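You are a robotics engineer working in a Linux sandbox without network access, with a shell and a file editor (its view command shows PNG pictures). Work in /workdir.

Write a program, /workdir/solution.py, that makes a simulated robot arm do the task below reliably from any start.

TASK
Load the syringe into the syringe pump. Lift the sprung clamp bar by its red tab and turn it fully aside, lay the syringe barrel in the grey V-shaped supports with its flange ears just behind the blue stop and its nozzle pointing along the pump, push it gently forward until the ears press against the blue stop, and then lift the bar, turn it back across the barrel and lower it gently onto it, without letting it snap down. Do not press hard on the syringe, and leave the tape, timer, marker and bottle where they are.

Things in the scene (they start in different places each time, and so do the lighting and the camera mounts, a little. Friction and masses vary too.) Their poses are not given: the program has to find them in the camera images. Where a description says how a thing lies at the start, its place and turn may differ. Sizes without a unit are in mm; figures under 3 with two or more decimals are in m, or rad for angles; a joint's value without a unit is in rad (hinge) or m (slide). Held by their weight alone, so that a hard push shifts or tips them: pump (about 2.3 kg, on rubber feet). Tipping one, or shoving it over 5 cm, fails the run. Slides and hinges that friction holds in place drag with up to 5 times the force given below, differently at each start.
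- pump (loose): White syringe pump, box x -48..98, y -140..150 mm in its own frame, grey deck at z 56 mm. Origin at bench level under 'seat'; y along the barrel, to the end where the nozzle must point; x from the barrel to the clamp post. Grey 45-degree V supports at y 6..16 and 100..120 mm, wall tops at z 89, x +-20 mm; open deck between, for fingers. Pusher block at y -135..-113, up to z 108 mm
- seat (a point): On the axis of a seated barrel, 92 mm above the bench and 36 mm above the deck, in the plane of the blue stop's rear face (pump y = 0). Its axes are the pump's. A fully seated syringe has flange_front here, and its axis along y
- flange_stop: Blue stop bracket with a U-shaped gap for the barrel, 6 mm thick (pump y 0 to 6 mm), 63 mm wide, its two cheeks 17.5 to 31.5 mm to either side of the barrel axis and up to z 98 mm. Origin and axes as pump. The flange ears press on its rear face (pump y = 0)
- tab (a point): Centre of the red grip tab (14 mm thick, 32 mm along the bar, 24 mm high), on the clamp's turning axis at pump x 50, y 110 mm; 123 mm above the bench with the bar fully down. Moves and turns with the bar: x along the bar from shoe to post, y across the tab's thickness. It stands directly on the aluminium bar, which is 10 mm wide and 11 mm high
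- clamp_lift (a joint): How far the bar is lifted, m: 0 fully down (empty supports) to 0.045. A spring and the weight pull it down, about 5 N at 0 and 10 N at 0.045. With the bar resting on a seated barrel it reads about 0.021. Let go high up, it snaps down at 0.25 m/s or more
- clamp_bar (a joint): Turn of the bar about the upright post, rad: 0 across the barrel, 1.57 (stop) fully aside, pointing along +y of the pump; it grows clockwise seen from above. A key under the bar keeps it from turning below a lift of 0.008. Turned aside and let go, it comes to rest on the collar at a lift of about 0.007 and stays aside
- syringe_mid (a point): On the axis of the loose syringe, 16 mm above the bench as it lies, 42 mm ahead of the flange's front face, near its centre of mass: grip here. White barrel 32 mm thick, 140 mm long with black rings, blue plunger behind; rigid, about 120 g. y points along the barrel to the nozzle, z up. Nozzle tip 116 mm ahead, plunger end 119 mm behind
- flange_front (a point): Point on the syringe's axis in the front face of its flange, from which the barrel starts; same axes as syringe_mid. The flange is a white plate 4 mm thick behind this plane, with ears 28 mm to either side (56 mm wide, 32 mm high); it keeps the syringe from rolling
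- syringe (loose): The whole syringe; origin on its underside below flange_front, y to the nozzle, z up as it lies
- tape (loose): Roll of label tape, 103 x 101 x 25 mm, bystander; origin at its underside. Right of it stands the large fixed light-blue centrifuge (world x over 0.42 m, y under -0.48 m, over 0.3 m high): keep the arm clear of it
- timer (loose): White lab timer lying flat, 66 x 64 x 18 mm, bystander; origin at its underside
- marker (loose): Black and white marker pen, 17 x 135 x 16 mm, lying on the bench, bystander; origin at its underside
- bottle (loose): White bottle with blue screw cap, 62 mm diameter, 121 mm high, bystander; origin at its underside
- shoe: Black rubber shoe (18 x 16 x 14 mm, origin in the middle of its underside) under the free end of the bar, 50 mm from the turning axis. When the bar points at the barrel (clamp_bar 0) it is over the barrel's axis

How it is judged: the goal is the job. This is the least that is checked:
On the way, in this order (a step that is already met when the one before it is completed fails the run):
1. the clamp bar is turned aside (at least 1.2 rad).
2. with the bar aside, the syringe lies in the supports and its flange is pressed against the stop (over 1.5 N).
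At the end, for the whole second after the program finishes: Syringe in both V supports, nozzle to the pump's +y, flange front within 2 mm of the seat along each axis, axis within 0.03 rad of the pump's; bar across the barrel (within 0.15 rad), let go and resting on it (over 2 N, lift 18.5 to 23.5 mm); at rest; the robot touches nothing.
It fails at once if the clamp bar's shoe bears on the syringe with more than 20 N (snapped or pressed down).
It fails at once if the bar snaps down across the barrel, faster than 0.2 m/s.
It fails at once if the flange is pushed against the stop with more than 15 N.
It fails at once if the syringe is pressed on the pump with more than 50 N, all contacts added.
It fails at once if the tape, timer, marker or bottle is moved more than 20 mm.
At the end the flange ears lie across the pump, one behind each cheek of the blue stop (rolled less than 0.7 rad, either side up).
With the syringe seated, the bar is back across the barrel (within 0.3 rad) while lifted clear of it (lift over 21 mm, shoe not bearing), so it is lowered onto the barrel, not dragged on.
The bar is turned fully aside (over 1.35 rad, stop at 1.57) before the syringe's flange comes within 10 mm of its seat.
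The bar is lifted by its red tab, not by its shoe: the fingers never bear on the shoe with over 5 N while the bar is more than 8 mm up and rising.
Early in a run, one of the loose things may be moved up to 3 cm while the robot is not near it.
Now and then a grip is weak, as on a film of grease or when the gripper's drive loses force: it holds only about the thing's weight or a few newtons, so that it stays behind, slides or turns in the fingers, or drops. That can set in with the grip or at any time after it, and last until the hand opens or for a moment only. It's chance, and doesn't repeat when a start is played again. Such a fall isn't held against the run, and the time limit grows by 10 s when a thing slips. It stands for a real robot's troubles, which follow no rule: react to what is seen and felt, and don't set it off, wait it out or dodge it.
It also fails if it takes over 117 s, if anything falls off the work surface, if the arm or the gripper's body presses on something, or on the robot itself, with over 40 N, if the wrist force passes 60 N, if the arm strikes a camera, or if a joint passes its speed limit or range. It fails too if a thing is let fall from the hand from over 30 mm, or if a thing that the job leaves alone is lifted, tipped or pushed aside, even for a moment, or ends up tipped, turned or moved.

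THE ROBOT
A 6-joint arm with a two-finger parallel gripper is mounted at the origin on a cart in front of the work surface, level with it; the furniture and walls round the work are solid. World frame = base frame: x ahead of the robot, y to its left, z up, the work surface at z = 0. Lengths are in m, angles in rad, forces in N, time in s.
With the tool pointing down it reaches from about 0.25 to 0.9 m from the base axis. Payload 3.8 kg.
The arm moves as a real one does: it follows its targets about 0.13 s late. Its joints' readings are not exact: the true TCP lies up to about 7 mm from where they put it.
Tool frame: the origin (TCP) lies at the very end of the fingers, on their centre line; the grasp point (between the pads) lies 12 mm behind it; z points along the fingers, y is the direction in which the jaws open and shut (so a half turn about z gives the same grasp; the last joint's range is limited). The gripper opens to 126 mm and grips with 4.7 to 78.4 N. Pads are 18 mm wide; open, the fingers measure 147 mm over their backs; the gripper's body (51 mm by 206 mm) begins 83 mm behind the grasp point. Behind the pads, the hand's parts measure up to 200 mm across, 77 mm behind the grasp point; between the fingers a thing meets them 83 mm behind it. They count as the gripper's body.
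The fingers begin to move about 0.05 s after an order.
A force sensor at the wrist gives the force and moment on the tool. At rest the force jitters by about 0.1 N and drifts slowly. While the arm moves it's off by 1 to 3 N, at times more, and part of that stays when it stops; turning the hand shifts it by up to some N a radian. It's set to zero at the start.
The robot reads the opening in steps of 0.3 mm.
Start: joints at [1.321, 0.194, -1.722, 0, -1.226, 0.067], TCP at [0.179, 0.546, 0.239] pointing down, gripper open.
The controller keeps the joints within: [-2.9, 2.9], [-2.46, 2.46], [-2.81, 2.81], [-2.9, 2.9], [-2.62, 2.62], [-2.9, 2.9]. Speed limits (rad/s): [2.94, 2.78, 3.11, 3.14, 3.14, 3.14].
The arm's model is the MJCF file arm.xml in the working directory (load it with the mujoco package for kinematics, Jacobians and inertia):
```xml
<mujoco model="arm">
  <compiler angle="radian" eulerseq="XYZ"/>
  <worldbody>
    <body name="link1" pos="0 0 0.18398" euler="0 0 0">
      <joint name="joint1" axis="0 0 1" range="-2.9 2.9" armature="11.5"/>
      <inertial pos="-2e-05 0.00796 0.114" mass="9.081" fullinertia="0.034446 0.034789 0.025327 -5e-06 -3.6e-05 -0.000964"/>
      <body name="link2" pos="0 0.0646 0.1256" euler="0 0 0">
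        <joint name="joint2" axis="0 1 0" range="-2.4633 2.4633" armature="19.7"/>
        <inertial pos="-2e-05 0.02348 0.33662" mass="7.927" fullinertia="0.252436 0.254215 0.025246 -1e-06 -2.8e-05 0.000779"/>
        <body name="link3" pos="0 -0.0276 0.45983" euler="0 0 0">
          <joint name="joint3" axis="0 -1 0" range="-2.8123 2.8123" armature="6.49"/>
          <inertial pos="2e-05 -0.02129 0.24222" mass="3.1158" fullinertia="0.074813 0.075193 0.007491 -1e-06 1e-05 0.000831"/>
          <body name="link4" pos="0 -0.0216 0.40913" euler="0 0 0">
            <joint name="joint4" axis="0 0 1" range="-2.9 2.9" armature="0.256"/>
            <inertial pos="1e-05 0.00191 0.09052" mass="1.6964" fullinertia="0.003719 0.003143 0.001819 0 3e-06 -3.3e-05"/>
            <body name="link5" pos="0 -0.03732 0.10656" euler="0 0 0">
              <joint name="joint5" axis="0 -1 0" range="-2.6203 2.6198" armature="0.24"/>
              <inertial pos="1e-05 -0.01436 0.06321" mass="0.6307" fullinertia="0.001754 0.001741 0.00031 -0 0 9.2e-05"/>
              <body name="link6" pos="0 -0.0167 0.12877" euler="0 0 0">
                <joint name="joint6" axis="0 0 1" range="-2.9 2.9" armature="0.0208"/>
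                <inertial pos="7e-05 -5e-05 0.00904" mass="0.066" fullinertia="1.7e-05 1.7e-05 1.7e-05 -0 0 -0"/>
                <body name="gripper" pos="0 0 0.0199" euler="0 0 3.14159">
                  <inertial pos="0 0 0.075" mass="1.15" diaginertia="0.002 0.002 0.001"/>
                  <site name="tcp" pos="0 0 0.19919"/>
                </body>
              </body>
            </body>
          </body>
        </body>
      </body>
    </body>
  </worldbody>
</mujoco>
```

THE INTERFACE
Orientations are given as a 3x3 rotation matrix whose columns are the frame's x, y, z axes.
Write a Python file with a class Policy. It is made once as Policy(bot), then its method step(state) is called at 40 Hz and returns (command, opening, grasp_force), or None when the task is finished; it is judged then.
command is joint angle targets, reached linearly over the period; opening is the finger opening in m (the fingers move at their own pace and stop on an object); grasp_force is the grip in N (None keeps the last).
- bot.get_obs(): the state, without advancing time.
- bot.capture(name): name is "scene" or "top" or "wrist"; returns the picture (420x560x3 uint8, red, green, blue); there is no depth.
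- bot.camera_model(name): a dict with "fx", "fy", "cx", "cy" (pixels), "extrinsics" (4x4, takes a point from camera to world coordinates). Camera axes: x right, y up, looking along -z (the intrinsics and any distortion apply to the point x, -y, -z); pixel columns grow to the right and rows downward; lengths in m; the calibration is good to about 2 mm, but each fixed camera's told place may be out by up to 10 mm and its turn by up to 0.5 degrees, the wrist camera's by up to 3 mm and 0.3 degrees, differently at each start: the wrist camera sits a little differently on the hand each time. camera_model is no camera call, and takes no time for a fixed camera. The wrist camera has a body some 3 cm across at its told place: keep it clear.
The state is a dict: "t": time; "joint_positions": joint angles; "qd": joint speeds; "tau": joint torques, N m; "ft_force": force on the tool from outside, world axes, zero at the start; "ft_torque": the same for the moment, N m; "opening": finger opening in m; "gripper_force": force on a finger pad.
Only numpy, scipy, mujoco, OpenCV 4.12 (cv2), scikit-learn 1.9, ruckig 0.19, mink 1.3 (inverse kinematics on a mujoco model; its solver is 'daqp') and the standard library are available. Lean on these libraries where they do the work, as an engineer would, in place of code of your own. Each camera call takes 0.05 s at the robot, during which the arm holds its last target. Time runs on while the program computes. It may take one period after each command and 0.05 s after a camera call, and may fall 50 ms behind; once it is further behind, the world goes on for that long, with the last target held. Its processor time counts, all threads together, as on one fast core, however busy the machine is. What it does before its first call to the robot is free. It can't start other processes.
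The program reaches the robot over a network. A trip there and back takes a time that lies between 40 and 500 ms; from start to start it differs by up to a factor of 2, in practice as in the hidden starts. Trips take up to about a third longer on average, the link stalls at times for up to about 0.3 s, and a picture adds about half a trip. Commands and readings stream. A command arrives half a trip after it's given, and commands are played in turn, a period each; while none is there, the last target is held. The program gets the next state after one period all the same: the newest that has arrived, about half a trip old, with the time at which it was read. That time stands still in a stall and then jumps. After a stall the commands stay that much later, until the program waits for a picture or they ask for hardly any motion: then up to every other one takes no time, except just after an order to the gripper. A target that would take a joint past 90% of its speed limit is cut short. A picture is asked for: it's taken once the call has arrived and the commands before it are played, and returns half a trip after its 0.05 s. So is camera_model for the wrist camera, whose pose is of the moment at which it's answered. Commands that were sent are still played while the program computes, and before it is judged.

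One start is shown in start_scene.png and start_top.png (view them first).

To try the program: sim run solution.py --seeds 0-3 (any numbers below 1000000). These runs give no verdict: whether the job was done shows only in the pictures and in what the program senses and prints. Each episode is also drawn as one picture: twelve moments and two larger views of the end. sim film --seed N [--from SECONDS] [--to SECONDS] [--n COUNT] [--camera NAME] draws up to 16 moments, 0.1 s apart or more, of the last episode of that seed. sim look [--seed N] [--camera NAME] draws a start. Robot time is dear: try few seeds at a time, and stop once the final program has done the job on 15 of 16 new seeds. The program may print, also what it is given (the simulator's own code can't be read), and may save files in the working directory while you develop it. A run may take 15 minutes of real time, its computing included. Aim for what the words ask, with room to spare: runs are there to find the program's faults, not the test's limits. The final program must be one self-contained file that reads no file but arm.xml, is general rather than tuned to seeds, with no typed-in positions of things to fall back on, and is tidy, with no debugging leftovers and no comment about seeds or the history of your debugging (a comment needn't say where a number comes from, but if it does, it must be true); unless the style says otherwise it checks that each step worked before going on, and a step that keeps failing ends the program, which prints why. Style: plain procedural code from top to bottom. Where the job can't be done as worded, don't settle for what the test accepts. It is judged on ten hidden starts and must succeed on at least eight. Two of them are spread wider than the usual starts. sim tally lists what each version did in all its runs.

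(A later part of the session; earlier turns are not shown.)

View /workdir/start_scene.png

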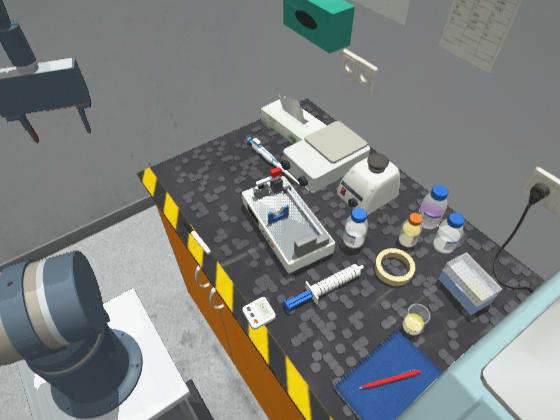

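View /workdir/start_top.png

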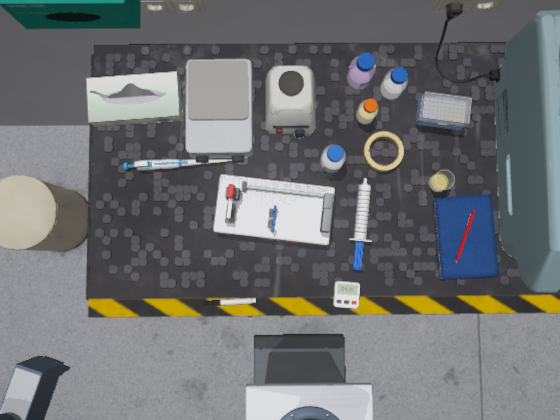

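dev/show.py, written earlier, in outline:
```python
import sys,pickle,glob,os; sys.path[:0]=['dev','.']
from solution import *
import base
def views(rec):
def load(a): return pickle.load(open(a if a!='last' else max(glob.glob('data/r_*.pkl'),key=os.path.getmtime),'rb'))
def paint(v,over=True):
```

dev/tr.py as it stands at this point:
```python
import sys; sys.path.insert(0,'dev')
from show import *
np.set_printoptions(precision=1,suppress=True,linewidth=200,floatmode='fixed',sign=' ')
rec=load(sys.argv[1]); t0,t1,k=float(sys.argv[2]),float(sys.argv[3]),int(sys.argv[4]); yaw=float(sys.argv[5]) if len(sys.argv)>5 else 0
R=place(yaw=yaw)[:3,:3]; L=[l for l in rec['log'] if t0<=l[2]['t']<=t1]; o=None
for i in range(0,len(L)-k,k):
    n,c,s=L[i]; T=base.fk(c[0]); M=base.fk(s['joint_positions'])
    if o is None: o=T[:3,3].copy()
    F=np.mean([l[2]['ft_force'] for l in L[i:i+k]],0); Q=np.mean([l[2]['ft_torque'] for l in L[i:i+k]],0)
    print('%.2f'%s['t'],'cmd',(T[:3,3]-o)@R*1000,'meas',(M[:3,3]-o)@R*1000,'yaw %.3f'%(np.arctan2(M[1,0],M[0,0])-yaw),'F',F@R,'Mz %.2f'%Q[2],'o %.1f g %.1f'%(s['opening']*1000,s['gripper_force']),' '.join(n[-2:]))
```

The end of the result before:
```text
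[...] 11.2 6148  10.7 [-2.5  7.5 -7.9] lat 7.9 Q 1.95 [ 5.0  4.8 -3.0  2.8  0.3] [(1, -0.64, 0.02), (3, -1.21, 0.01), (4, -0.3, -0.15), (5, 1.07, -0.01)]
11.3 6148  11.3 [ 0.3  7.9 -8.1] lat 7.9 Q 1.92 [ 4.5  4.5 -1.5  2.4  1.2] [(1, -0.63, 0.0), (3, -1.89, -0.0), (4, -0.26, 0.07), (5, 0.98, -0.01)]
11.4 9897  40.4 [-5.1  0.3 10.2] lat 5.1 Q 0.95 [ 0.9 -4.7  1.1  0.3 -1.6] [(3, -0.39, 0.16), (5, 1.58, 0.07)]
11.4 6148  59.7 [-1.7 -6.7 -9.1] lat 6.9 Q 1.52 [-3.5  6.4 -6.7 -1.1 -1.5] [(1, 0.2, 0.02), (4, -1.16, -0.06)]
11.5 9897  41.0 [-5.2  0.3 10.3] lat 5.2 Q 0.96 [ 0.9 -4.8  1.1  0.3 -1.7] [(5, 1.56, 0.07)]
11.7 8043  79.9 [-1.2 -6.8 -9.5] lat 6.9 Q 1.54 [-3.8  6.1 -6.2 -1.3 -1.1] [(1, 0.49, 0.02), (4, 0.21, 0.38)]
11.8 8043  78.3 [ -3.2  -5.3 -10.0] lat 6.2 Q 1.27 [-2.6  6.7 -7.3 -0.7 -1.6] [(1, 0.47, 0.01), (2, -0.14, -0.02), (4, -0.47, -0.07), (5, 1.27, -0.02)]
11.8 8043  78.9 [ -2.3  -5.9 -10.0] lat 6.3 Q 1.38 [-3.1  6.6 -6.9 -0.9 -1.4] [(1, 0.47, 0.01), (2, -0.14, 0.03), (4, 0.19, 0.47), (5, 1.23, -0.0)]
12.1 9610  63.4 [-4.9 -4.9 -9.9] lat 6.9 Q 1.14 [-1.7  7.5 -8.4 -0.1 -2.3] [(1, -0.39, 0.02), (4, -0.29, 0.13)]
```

```bash
cd /workdir; sed -i "s/'Mz %.2f'%Q\[2\]/'M(cNm)',Q@R*100/" dev/tr.py; python dev/tr.py data/r_2218043.pkl 53.3 57 5 .13| cut -c1-170; python dev/tr.py data/r_2219610.pkl 37.2 41 5 .11| cut -c1-170; python dev/tr.py data/r_2216148.pkl 33.8 37.5 5 .185| cut -c1-170; python - <<'E'
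import sys; sys.path.insert(0,'/workdir/dev')
from show import *
A=views(load('data/r_2218043.pkl')); C=views(load('data/r_2219610.pkl'))
print([round(v.t,1) for v in A],[round(v.t,1) for v in C])
sheet([paint(v,0) for v in (A[12],A[13],C[9],C[10])])
E
```

View /workdir/m.png

```text
53.37 cmd [ 0.0  0.0  0.0] meas [-0.3  0.6 -0.6] yaw 1.577 F [-0.3 -0.1 -1.2] M(cNm) [ -0.9 -11.5   0.3] o 31.6 g 15.0 move:508 command:468
53.49 cmd [-0.0 -0.0 -3.2] meas [-0.3  0.3 -0.7] yaw 1.576 F [-0.2 -0.1 -1.3] M(cNm) [ -1.7 -11.5   0.4] o 31.6 g 15.0 move:508 command:468
53.62 cmd [-0.0 -0.0 -7.0] meas [-0.3 -0.2 -0.7] yaw 1.575 F [-0.6 -0.1 -1.4] M(cNm) [-1.7 -8.8  0.1] o 31.9 g 6.0 move:508 command:468
53.75 cmd [ -0.0  -0.0 -10.7] meas [ 1.3 -0.1 -0.9] yaw 1.575 F [ 0.1  0.2 -1.3] M(cNm) [ -0.8 -12.8  -0.5] o 31.9 g 6.0 move:508 command:468
53.88 cmd [ -0.0  -0.0 -14.5] meas [ 1.7 -0.1 -2.4] yaw 1.575 F [ 0.1  0.5 -1.1] M(cNm) [ -1.6 -11.2  -0.4] o 31.9 g 6.0 move:508 command:468
54.00 cmd [ -0.1  -0.0 -18.2] meas [ 1.0 -0.1 -7.1] yaw 1.575 F [ 0.2 -0.1 -1.0] M(cNm) [ -0.9 -10.0   0.7] o 31.9 g 6.0 move:508 command:468
54.12 cmd [ -0.1  -0.0 -19.9] meas [  0.3  -0.2 -12.4] yaw 1.575 F [-0.1  0.1 -1.2] M(cNm) [ -1.2 -11.5   0.2] o 31.9 g 6.0 move:508 command:468
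54.25 cmd [ -0.1  -0.0 -19.9] meas [  0.0  -0.2 -16.8] yaw 1.575 F [ 0.3  0.2 -0.7] M(cNm) [ -1.0 -18.9  -1.1] o 31.9 g 6.0 wait_until:484 hold:475
54.38 cmd [ -0.1  -0.0 -19.9] meas [  0.2  -0.2 -19.5] yaw 1.575 F [ 2.1  0.0  3.3] M(cNm) [  1.0 -44.9  -3.6] o 31.9 g 6.0 wait_until:484 hold:475
54.49 cmd [ -0.1  -0.0 -19.9] meas [  0.4  -0.2 -19.7] yaw 1.574 F [ 1.9  0.0  3.4] M(cNm) [  0.8 -41.6  -3.8] o 31.9 g 6.0 settle:493 hold:475
54.62 cmd [ -0.1  -0.0 -20.0] meas [  0.4  -0.2 -19.7] yaw 1.574 F [ 1.9  0.1  3.4] M(cNm) [  1.1 -41.7  -3.5] o 31.9 g 6.0 creep:538 command:468
54.75 cmd [ -0.1  -0.0 -20.4] meas [  0.4  -0.2 -19.7] yaw 1.574 F [ 1.9  0.0  3.4] M(cNm) [  0.6 -41.7  -3.0] o 31.9 g 6.0 creep:538 command:468
54.87 cmd [ -0.1  -0.0 -20.8] meas [  0.4  -0.2 -19.6] yaw 1.574 F [ 1.9  0.1  3.4] M(cNm) [  1.1 -41.1  -3.9] o 31.9 g 6.0 creep:538 command:468
54.99 cmd [ -0.1  -0.0 -21.1] meas [  0.4  -0.2 -19.7] yaw 1.574 F [ 2.0  0.0  3.7] M(cNm) [  1.2 -42.1  -4.5] o 31.9 g 6.0 creep:538 command:468
55.12 cmd [ -0.1  -0.0 -21.5] meas [  0.5  -0.2 -19.8] yaw 1.574 F [ 1.8 -0.2  9.5] M(cNm) [ -8.4 -38.6  -6.7] o 31.9 g 6.0 creep:538 command:468
55.25 cmd [ -0.1  -0.0 -21.5] meas [  0.5  -0.2 -20.3] yaw 1.574 F [  1.5   0.0  11.8] M(cNm) [ -4.3 -30.8  -4.1] o 31.9 g 6.0 wait_until:484 hold:475
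55.37 cmd [ -0.1  -0.0 -21.5] meas [  0.2  -0.2 -20.9] yaw 1.574 F [-0.1  0.2 -0.4] M(cNm) [-0.9 -9.7 -0.5] o 33.3 g 0.0 wait_until:484 hold:475
55.49 cmd [ -0.1  -0.0 -21.3] meas [ -1.4   0.1 -22.3] yaw 1.574 F [ 0.0  0.3 -0.1] M(cNm) [-1.3 -8.5 -0.7] o 42.3 g 0.0 move:508 command:468
55.62 cmd [ -0.1  -0.0 -14.5] meas [ -1.5   0.1 -22.4] yaw 1.574 F [ 0.1  0.2  0.1] M(cNm) [-1.0 -8.8 -0.1] o 43.0 g 0.0 move:508 command:468
55.75 cmd [-0.1 -0.0  7.2] meas [ -1.5   0.1 -22.4] yaw 1.574 F [ 0.0  0.2 -0.1] M(cNm) [-1.3 -8.8 -0.5] o 43.0 g 0.0 move:508 command:468
55.88 cmd [-0.1 -0.0 37.4] meas [ -1.7   0.0 -22.2] yaw 1.574 F [ 0.6  0.1 -2.0] M(cNm) [ -0.3 -17.4  -0.4] o 43.0 g 0.0 move:508 command:468
56.00 cmd [-0.1 -0.0 61.3] meas [-5.8 -0.2 -9.2] yaw 1.574 F [ 0.1  0.2 -1.9] M(cNm) [ -0.6 -10.8   0.2] o 43.0 g 0.0 move:508 command:468
56.12 cmd [-0.1 -0.0 70.3] meas [-3.2  0.0 20.5] yaw 1.574 F [ 0.5  0.1  0.5] M(cNm) [ -0.1 -10.4   0.5] o 43.0 g 0.0 move:508 command:468
56.25 cmd [-0.1 -0.0 70.8] meas [-0.8  0.2 49.2] yaw 1.574 F [ 0.1  0.5  0.9] M(cNm) [-0.3 -9.5  0.4] o 43.0 g 0.0 move:508 command:468
56.38 cmd [-0.1  0.3 70.8] meas [  0.1   0.3  65.3] yaw 1.574 F [ 0.5 -0.0  0.3] M(cNm) [ -0.6 -10.1   0.2] o 43.0 g 0.0 move:508 command:468
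56.49 cmd [-0.0  1.3 70.8] meas [-0.4  0.3 68.6] yaw 1.573 F [ 0.3 -0.3 -0.4] M(cNm) [-1.1 -8.6  0.7] o 52.1 g 0.0 move:508 command:468
56.62 cmd [-0.0  3.1 70.8] meas [-1.0  0.2 68.7] yaw 1.558 F [ 0.1 -0.5 -0.4] M(cNm) [ -2.2 -10.0   2.3] o 78.3 g 0.0 move:508 command:468
56.75 cmd [  0.0   5.5  70.8] meas [-1.0  0.7 69.1] yaw 1.492 F [-0.3  0.1 -0.5] M(cNm) [ 0.0 -9.0  1.3] o 108.2 g 0.0 move:508 command:468
56.85 cmd [  0.1   7.9  70.8] meas [-1.0  2.5 70.0] yaw 1.397 F [-0.2  0.1 -0.1] M(cNm) [-2.2 -7.6  0.6] o 123.3 g 0.0 move:508 command:468
37.20 cmd [ 0.0  0.0  0.0] meas [-0.5  0.4  2.5] yaw 1.576 F [-0.4  0.1 -1.5] M(cNm) [-1.1 -1.9 -0.6] o 31.6 g 15.0 move:508 command:468
37.33 cmd [-0.0 -0.0 -3.7] meas [-0.5  0.4  2.5] yaw 1.576 F [-0.6  0.1 -1.4] M(cNm) [-1.2  1.1 -1.2] o 31.9 g 6.0 move:508 command:468
37.46 cmd [-0.0 -0.0 -7.5] meas [ 0.7  0.5  2.5] yaw 1.576 F [-0.0 -0.1 -1.9] M(cNm) [-2.0 -2.5 -0.1] o 31.9 g 6.0 move:508 command:468
37.58 cmd [ -0.0  -0.0 -11.2] meas [ 1.9  0.6  1.9] yaw 1.576 F [-0.0 -0.1 -1.8] M(cNm) [-0.5 -1.3 -0.5] o 31.9 g 6.0 move:508 command:468
37.71 cmd [ -0.0  -0.0 -15.0] meas [ 1.4  0.5 -1.8] yaw 1.575 F [-0.0  0.3 -1.8] M(cNm) [-0.9 -0.4 -0.3] o 31.9 g 6.0 move:508 command:468
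37.83 cmd [ -0.0  -0.0 -16.6] meas [ 0.5  0.3 -7.5] yaw 1.575 F [-0.1  0.0 -2.0] M(cNm) [-1.3 -1.0  0.3] o 31.9 g 6.0 move:508 command:468
37.95 cmd [ -0.0  -0.0 -16.6] meas [  0.1   0.2 -12.0] yaw 1.574 F [ 0.0 -0.1 -1.7] M(cNm) [-0.7 -1.5  0.3] o 31.9 g 6.0 wait_until:484 hold:475
38.08 cmd [ -0.0  -0.0 -16.6] meas [ -0.2   0.1 -15.9] yaw 1.574 F [-0.3 -0.1 -1.9] M(cNm) [-0.8  1.5  0.7] o 31.9 g 6.0 wait_until:484 hold:475
38.21 cmd [ -0.0  -0.0 -16.6] meas [ -0.3   0.1 -16.8] yaw 1.574 F [-0.5 -0.0 -1.5] M(cNm) [-0.5  7.6  2.6] o 31.9 g 6.0 settle:493 hold:475
38.33 cmd [ -0.0  -0.0 -16.7] meas [ -0.2   0.1 -16.8] yaw 1.574 F [-0.4  0.2 -1.5] M(cNm) [ 3.5  7.7  2.6] o 31.9 g 6.0 creep:538 command:468
38.46 cmd [ -0.0  -0.0 -17.1] meas [ -0.1  -0.3 -16.8] yaw 1.573 F [-0.6  0.0 -1.5] M(cNm) [ 5.9  8.0  3.7] o 31.9 g 6.0 creep:538 command:468
38.58 cmd [ -0.0  -0.0 -17.4] meas [ -0.1  -0.6 -16.8] yaw 1.573 F [-0.5  0.2 -1.6] M(cNm) [ 6.6  9.2  3.3] o 31.9 g 6.0 creep:538 command:468
38.71 cmd [ -0.0  -0.0 -17.8] meas [ -0.0  -0.6 -16.8] yaw 1.573 F [-0.9 -0.0 -1.3] M(cNm) [  3.5  16.2   4.7] o 31.9 g 6.0 creep:538 command:468
38.83 cmd [ -0.0  -0.0 -18.2] meas [  0.2  -0.5 -16.8] yaw 1.573 F [-2.1 -0.2 -0.6] M(cNm) [-2.8 42.5  6.9] o 31.9 g 6.0 creep:538 command:468
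38.95 cmd [ -0.0  -0.0 -18.6] meas [  0.2  -0.5 -16.8] yaw 1.573 F [-3.5 -0.7  2.7] M(cNm) [-13.2  69.8   5.5] o 31.9 g 6.0 creep:538 command:468
39.08 cmd [ -0.0  -0.0 -18.6] meas [  0.1  -0.5 -17.2] yaw 1.572 F [-4.8 -0.3  5.5] M(cNm) [ -6.9 102.7   1.2] o 31.9 g 6.0 wait_until:484 hold:475
39.21 cmd [ -0.0  -0.0 -18.6] meas [ -0.2  -0.6 -18.0] yaw 1.572 F [-2.0  0.2  2.7] M(cNm) [ 5.7 43.9 -0.0] o 31.9 g 6.0 wait_until:484 hold:475
39.33 cmd [ -0.0  -0.0 -18.6] meas [  0.8  -0.4 -18.5] yaw 1.572 F [ 0.0 -0.1 -0.3] M(cNm) [-0.5 -0.5  0.2] o 40.7 g 0.0 wait_until:484 hold:475
39.46 cmd [ -0.0  -0.0 -16.0] meas [  0.7  -0.4 -18.7] yaw 1.572 F [ 0.0 -0.1 -0.3] M(cNm) [-0.2 -0.4 -0.1] o 43.0 g 0.0 move:508 command:468
39.58 cmd [-0.0 -0.0 -0.4] meas [  0.7  -0.4 -18.7] yaw 1.572 F [-0.1 -0.1 -0.2] M(cNm) [-0.0 -1.1  0.0] o 43.0 g 0.0 move:508 command:468
39.71 cmd [-0.0 -0.0 28.0] meas [  0.7  -0.4 -18.7] yaw 1.572 F [ 0.2 -0.1 -0.9] M(cNm) [ 0.6 -4.1  0.2] o 43.0 g 0.0 move:508 command:468
39.83 cmd [-0.0 -0.0 55.9] meas [ -2.7  -1.3 -17.7] yaw 1.572 F [-0.7 -0.3 -2.7] M(cNm) [-0.4 -1.9 -0.3] o 43.0 g 0.0 move:508 command:468
39.96 cmd [-0.0 -0.0 70.6] meas [-6.3 -2.2  1.2] yaw 1.572 F [-0.3  0.6 -0.6] M(cNm) [ 0.6 -1.3 -0.5] o 43.0 g 0.0 move:508 command:468
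40.08 cmd [-0.0 -0.0 72.8] meas [-3.4 -1.5 32.5] yaw 1.572 F [-0.2  0.4  0.6] M(cNm) [ 0.5 -2.6 -0.4] o 43.0 g 0.0 move:508 command:468
40.21 cmd [-0.0  0.1 72.8] meas [-1.2 -1.0 57.8] yaw 1.572 F [-0.5 -0.0  0.9] M(cNm) [ 0.7 -1.6 -0.2] o 43.0 g 0.0 move:508 command:468
40.33 cmd [-0.0  0.8 72.8] meas [-0.4 -0.8 69.1] yaw 1.572 F [-0.4  0.0  0.2] M(cNm) [-0.1 -2.2 -0.3] o 43.0 g 0.0 move:508 command:468
40.46 cmd [-0.0  2.3 72.8] meas [-1.0 -0.9 70.4] yaw 1.570 F [-0.2  0.1 -0.4] M(cNm) [-0.2 -0.2  0.4] o 62.2 g 0.0 move:508 command:468
40.58 cmd [-0.1  4.4 72.8] meas [-1.2 -1.0 70.5] yaw 1.537 F [ 0.2 -0.4 -1.0] M(cNm) [ 0.6 -1.9  1.0] o 89.4 g 0.0 move:508 command:468
40.71 cmd [-0.1  6.8 72.8] meas [-0.6 -0.8 71.1] yaw 1.449 F [-0.0 -0.4 -0.7] M(cNm) [ 0.4 -2.2  1.5] o 117.3 g 0.0 move:508 command:468
40.83 cmd [-0.1  9.2 72.8] meas [-0.3 -0.6 71.5] yaw 1.313 F [-0.2 -0.3 -0.9] M(cNm) [-0.3 -2.0  1.0] o 125.3 g 0.0 move:508 command:468
33.80 cmd [ 0.0  0.0  0.0] meas [-0.3  0.0  1.0] yaw -1.569 F [-0.9  0.8 -1.0] M(cNm) [ 2.4 -0.6 -2.3] o 31.6 g 15.0 move:497 command:457
33.93 cmd [-0.0 -0.0 -3.8] meas [-0.3 -0.0  1.0] yaw -1.569 F [-0.8  0.8 -1.0] M(cNm) [ 2.6 -0.2 -1.9] o 31.6 g 15.0 move:497 command:457
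34.05 cmd [-0.0 -0.0 -7.5] meas [-0.3  0.0  1.0] yaw -1.569 F [-1.1  0.8 -1.2] M(cNm) [ 2.5  1.5 -1.7] o 31.9 g 6.0 move:497 command:457
34.18 cmd [ -0.0  -0.0 -11.3] meas [ 0.9  0.3  1.0] yaw -1.569 F [-0.9  0.8 -0.8] M(cNm) [ 2.8 -1.2 -2.1] o 31.9 g 6.0 move:497 command:457
34.30 cmd [ -0.0  -0.0 -15.0] meas [ 1.6  0.4  0.2] yaw -1.569 F [-1.0  0.7 -0.6] M(cNm) [ 2.0  0.4 -2.0] o 31.9 g 6.0 move:497 command:457
34.42 cmd [ -0.0  -0.0 -17.9] meas [ 1.4  0.4 -2.9] yaw -1.569 F [-0.4  1.0 -1.0] M(cNm) [ 2.3  0.2 -1.5] o 31.9 g 6.0 move:497 command:457
34.56 cmd [ -0.0  -0.0 -17.9] meas [ 0.5  0.2 -8.9] yaw -1.569 F [-0.6  0.9 -0.5] M(cNm) [ 1.9  0.1 -1.3] o 31.9 g 6.0 wait_until:473 hold:464
34.67 cmd [ -0.0  -0.0 -17.9] meas [  0.1   0.1 -13.5] yaw -1.569 F [-0.8  0.6 -1.3] M(cNm) [ 2.9 -0.9 -1.0] o 31.9 g 6.0 wait_until:473 hold:464
34.80 cmd [ -0.0  -0.0 -17.9] meas [ -0.2   0.0 -17.2] yaw -1.569 F [-0.5  0.7 -1.3] M(cNm) [ 3.0 -0.4 -0.9] o 31.9 g 6.0 wait_until:473 hold:464
34.92 cmd [ -0.0  -0.0 -17.9] meas [ -0.3   0.0 -18.1] yaw -1.569 F [-0.4  0.8 -1.0] M(cNm) [ 2.4 -1.0 -1.1] o 31.9 g 6.0 settle:482 hold:464
35.06 cmd [ -0.0  -0.0 -18.0] meas [ -0.2   0.0 -18.2] yaw -1.569 F [-0.4  0.9 -1.0] M(cNm) [ 2.6 -0.6 -1.4] o 31.9 g 6.0 creep:527 command:457
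35.17 cmd [ -0.0  -0.0 -18.4] meas [ -0.2   0.0 -18.1] yaw -1.569 F [-0.4  0.9 -0.9] M(cNm) [ 2.3 -0.3 -1.1] o 31.9 g 6.0 creep:527 command:457
35.30 cmd [ -0.0  -0.0 -18.8] meas [ -0.2   0.0 -18.2] yaw -1.569 F [-0.3  0.9 -0.9] M(cNm) [ 1.9 -0.5 -1.0] o 31.9 g 6.0 creep:527 command:457
35.42 cmd [ -0.0  -0.0 -19.1] meas [ -0.2   0.0 -18.2] yaw -1.569 F [-0.4  0.9 -0.9] M(cNm) [ 2.2 -0.2 -1.6] o 31.9 g 6.0 creep:527 command:457
35.55 cmd [ -0.0  -0.0 -19.5] meas [ -0.2   0.1 -18.2] yaw -1.569 F [-0.4  0.8 -0.8] M(cNm) [ 2.2 -0.3 -1.3] o 31.9 g 6.0 creep:527 command:457
35.67 cmd [ -0.0  -0.0 -19.9] meas [  0.4   0.2 -18.2] yaw -1.569 F [-0.5  0.9 -0.9] M(cNm) [ 2.2 -0.2 -0.7] o 31.9 g 6.0 creep:527 command:457
35.80 cmd [ -0.0  -0.0 -20.3] meas [  0.6   0.2 -18.2] yaw -1.569 F [-0.5  1.2 -0.8] M(cNm) [ 2.7 -0.8 -1.5] o 31.9 g 6.0 creep:527 command:457
35.93 cmd [ -0.0  -0.0 -20.6] meas [  0.4   0.2 -19.1] yaw -1.570 F [-0.6  1.0 -0.7] M(cNm) [ 2.3 -0.6 -1.4] o 31.9 g 6.0 creep:527 command:457
36.05 cmd [ -0.0  -0.0 -21.0] meas [ -0.2   0.0 -20.0] yaw -1.570 F [-0.7  1.0 -0.9] M(cNm) [ 2.7  0.3 -1.4] o 31.9 g 6.0 creep:527 command:457
36.17 cmd [ -0.0  -0.0 -21.4] meas [ -0.3   0.0 -20.4] yaw -1.570 F [-0.8  1.0 -0.9] M(cNm) [ 2.8 -0.1 -2.1] o 31.9 g 6.0 creep:527 command:457
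36.31 cmd [ -0.0  -0.0 -21.8] meas [ -0.1   0.1 -20.6] yaw -1.570 F [-0.7  1.0 -0.8] M(cNm) [ 2.2 -0.4 -1.7] o 31.9 g 6.0 creep:527 command:457
36.42 cmd [ -0.0  -0.0 -22.1] meas [ -0.0   0.1 -20.9] yaw -1.570 F [-0.7  1.0 -0.8] M(cNm) [ 2.7 -0.6 -1.5] o 31.9 g 6.0 creep:527 command:457
36.55 cmd [ -0.0  -0.0 -22.5] meas [  0.1   0.1 -21.2] yaw -1.570 F [-0.7  0.9 -1.0] M(cNm) [ 2.6 -0.2 -1.3] o 31.9 g 6.0 creep:527 command:457
36.68 cmd [ -0.0  -0.0 -22.9] meas [  0.2   0.1 -21.5] yaw -1.570 F [-1.1  1.0  2.1] M(cNm) [ 5.4  9.5 -2.8] o 31.9 g 6.0 creep:527 command:457
36.80 cmd [ -0.0  -0.0 -23.0] meas [ -0.0   0.1 -21.9] yaw -1.570 F [-2.0  1.0  7.0] M(cNm) [ 5.1 28.0 -3.9] o 31.9 g 6.0 wait_until:473 hold:464
36.93 cmd [ -0.0  -0.0 -23.0] meas [  0.0   0.1 -21.9] yaw -1.570 F [-3.0  1.0 10.2] M(cNm) [ 4.8 50.6 -3.4] o 31.9 g 6.0 wait_until:473 hold:464
37.05 cmd [ -0.0  -0.0 -23.0] meas [ -0.0   0.1 -22.0] yaw -1.570 F [-1.3  0.9  2.5] M(cNm) [ 0.6 13.1 -1.9] o 31.9 g 6.0 wait_until:473 hold:464
37.17 cmd [ -0.0  -0.0 -23.0] meas [ -0.0   0.1 -23.0] yaw -1.570 F [-0.6  0.9  0.0] M(cNm) [-0.5  0.3 -1.5] o 41.3 g 0.0 move:497 command:457
37.30 cmd [ -0.0  -0.0 -18.6] meas [ -0.3   0.0 -23.4] yaw -1.570 F [-0.5  1.1  0.1] M(cNm) [ 0.1 -0.5 -1.6] o 43.0 g 0.0 move:497 command:457
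[0.3, 3.1, 6.7, 8.2, 24.5, 28.1, 29.7, 32.7, 39.3, 39.6, 42.1, 48.4, 51.0, 53.3, 59.5, 71.7, 75.0, 76.7, 79.9, 87.2] [0.4, 3.0, 6.7, 8.3, 11.5, 22.5, 22.8, 25.8, 32.1, 34.6, 37.0, 43.5, 54.9, 58.3, 60.1, 63.3, 79.1]
```

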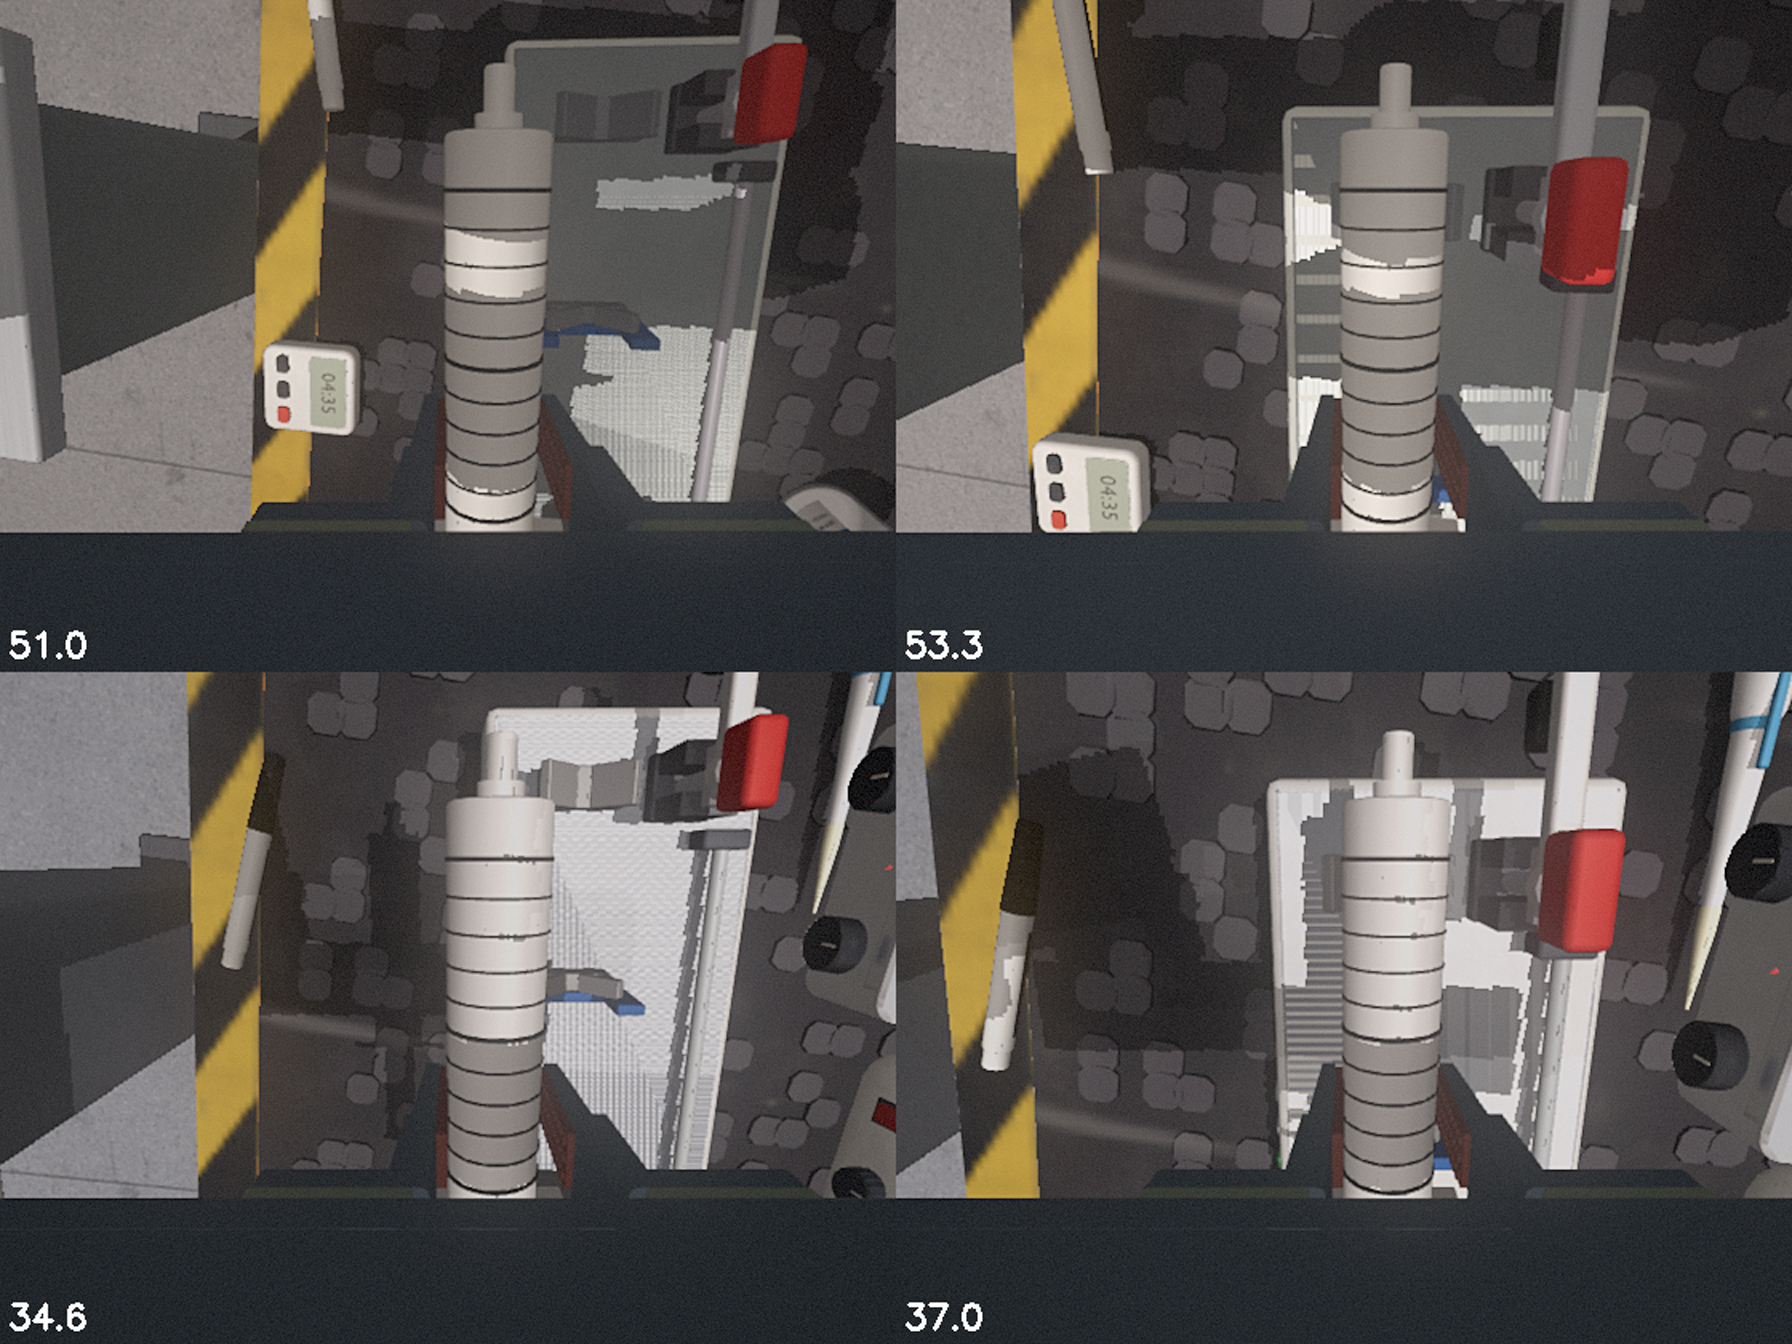

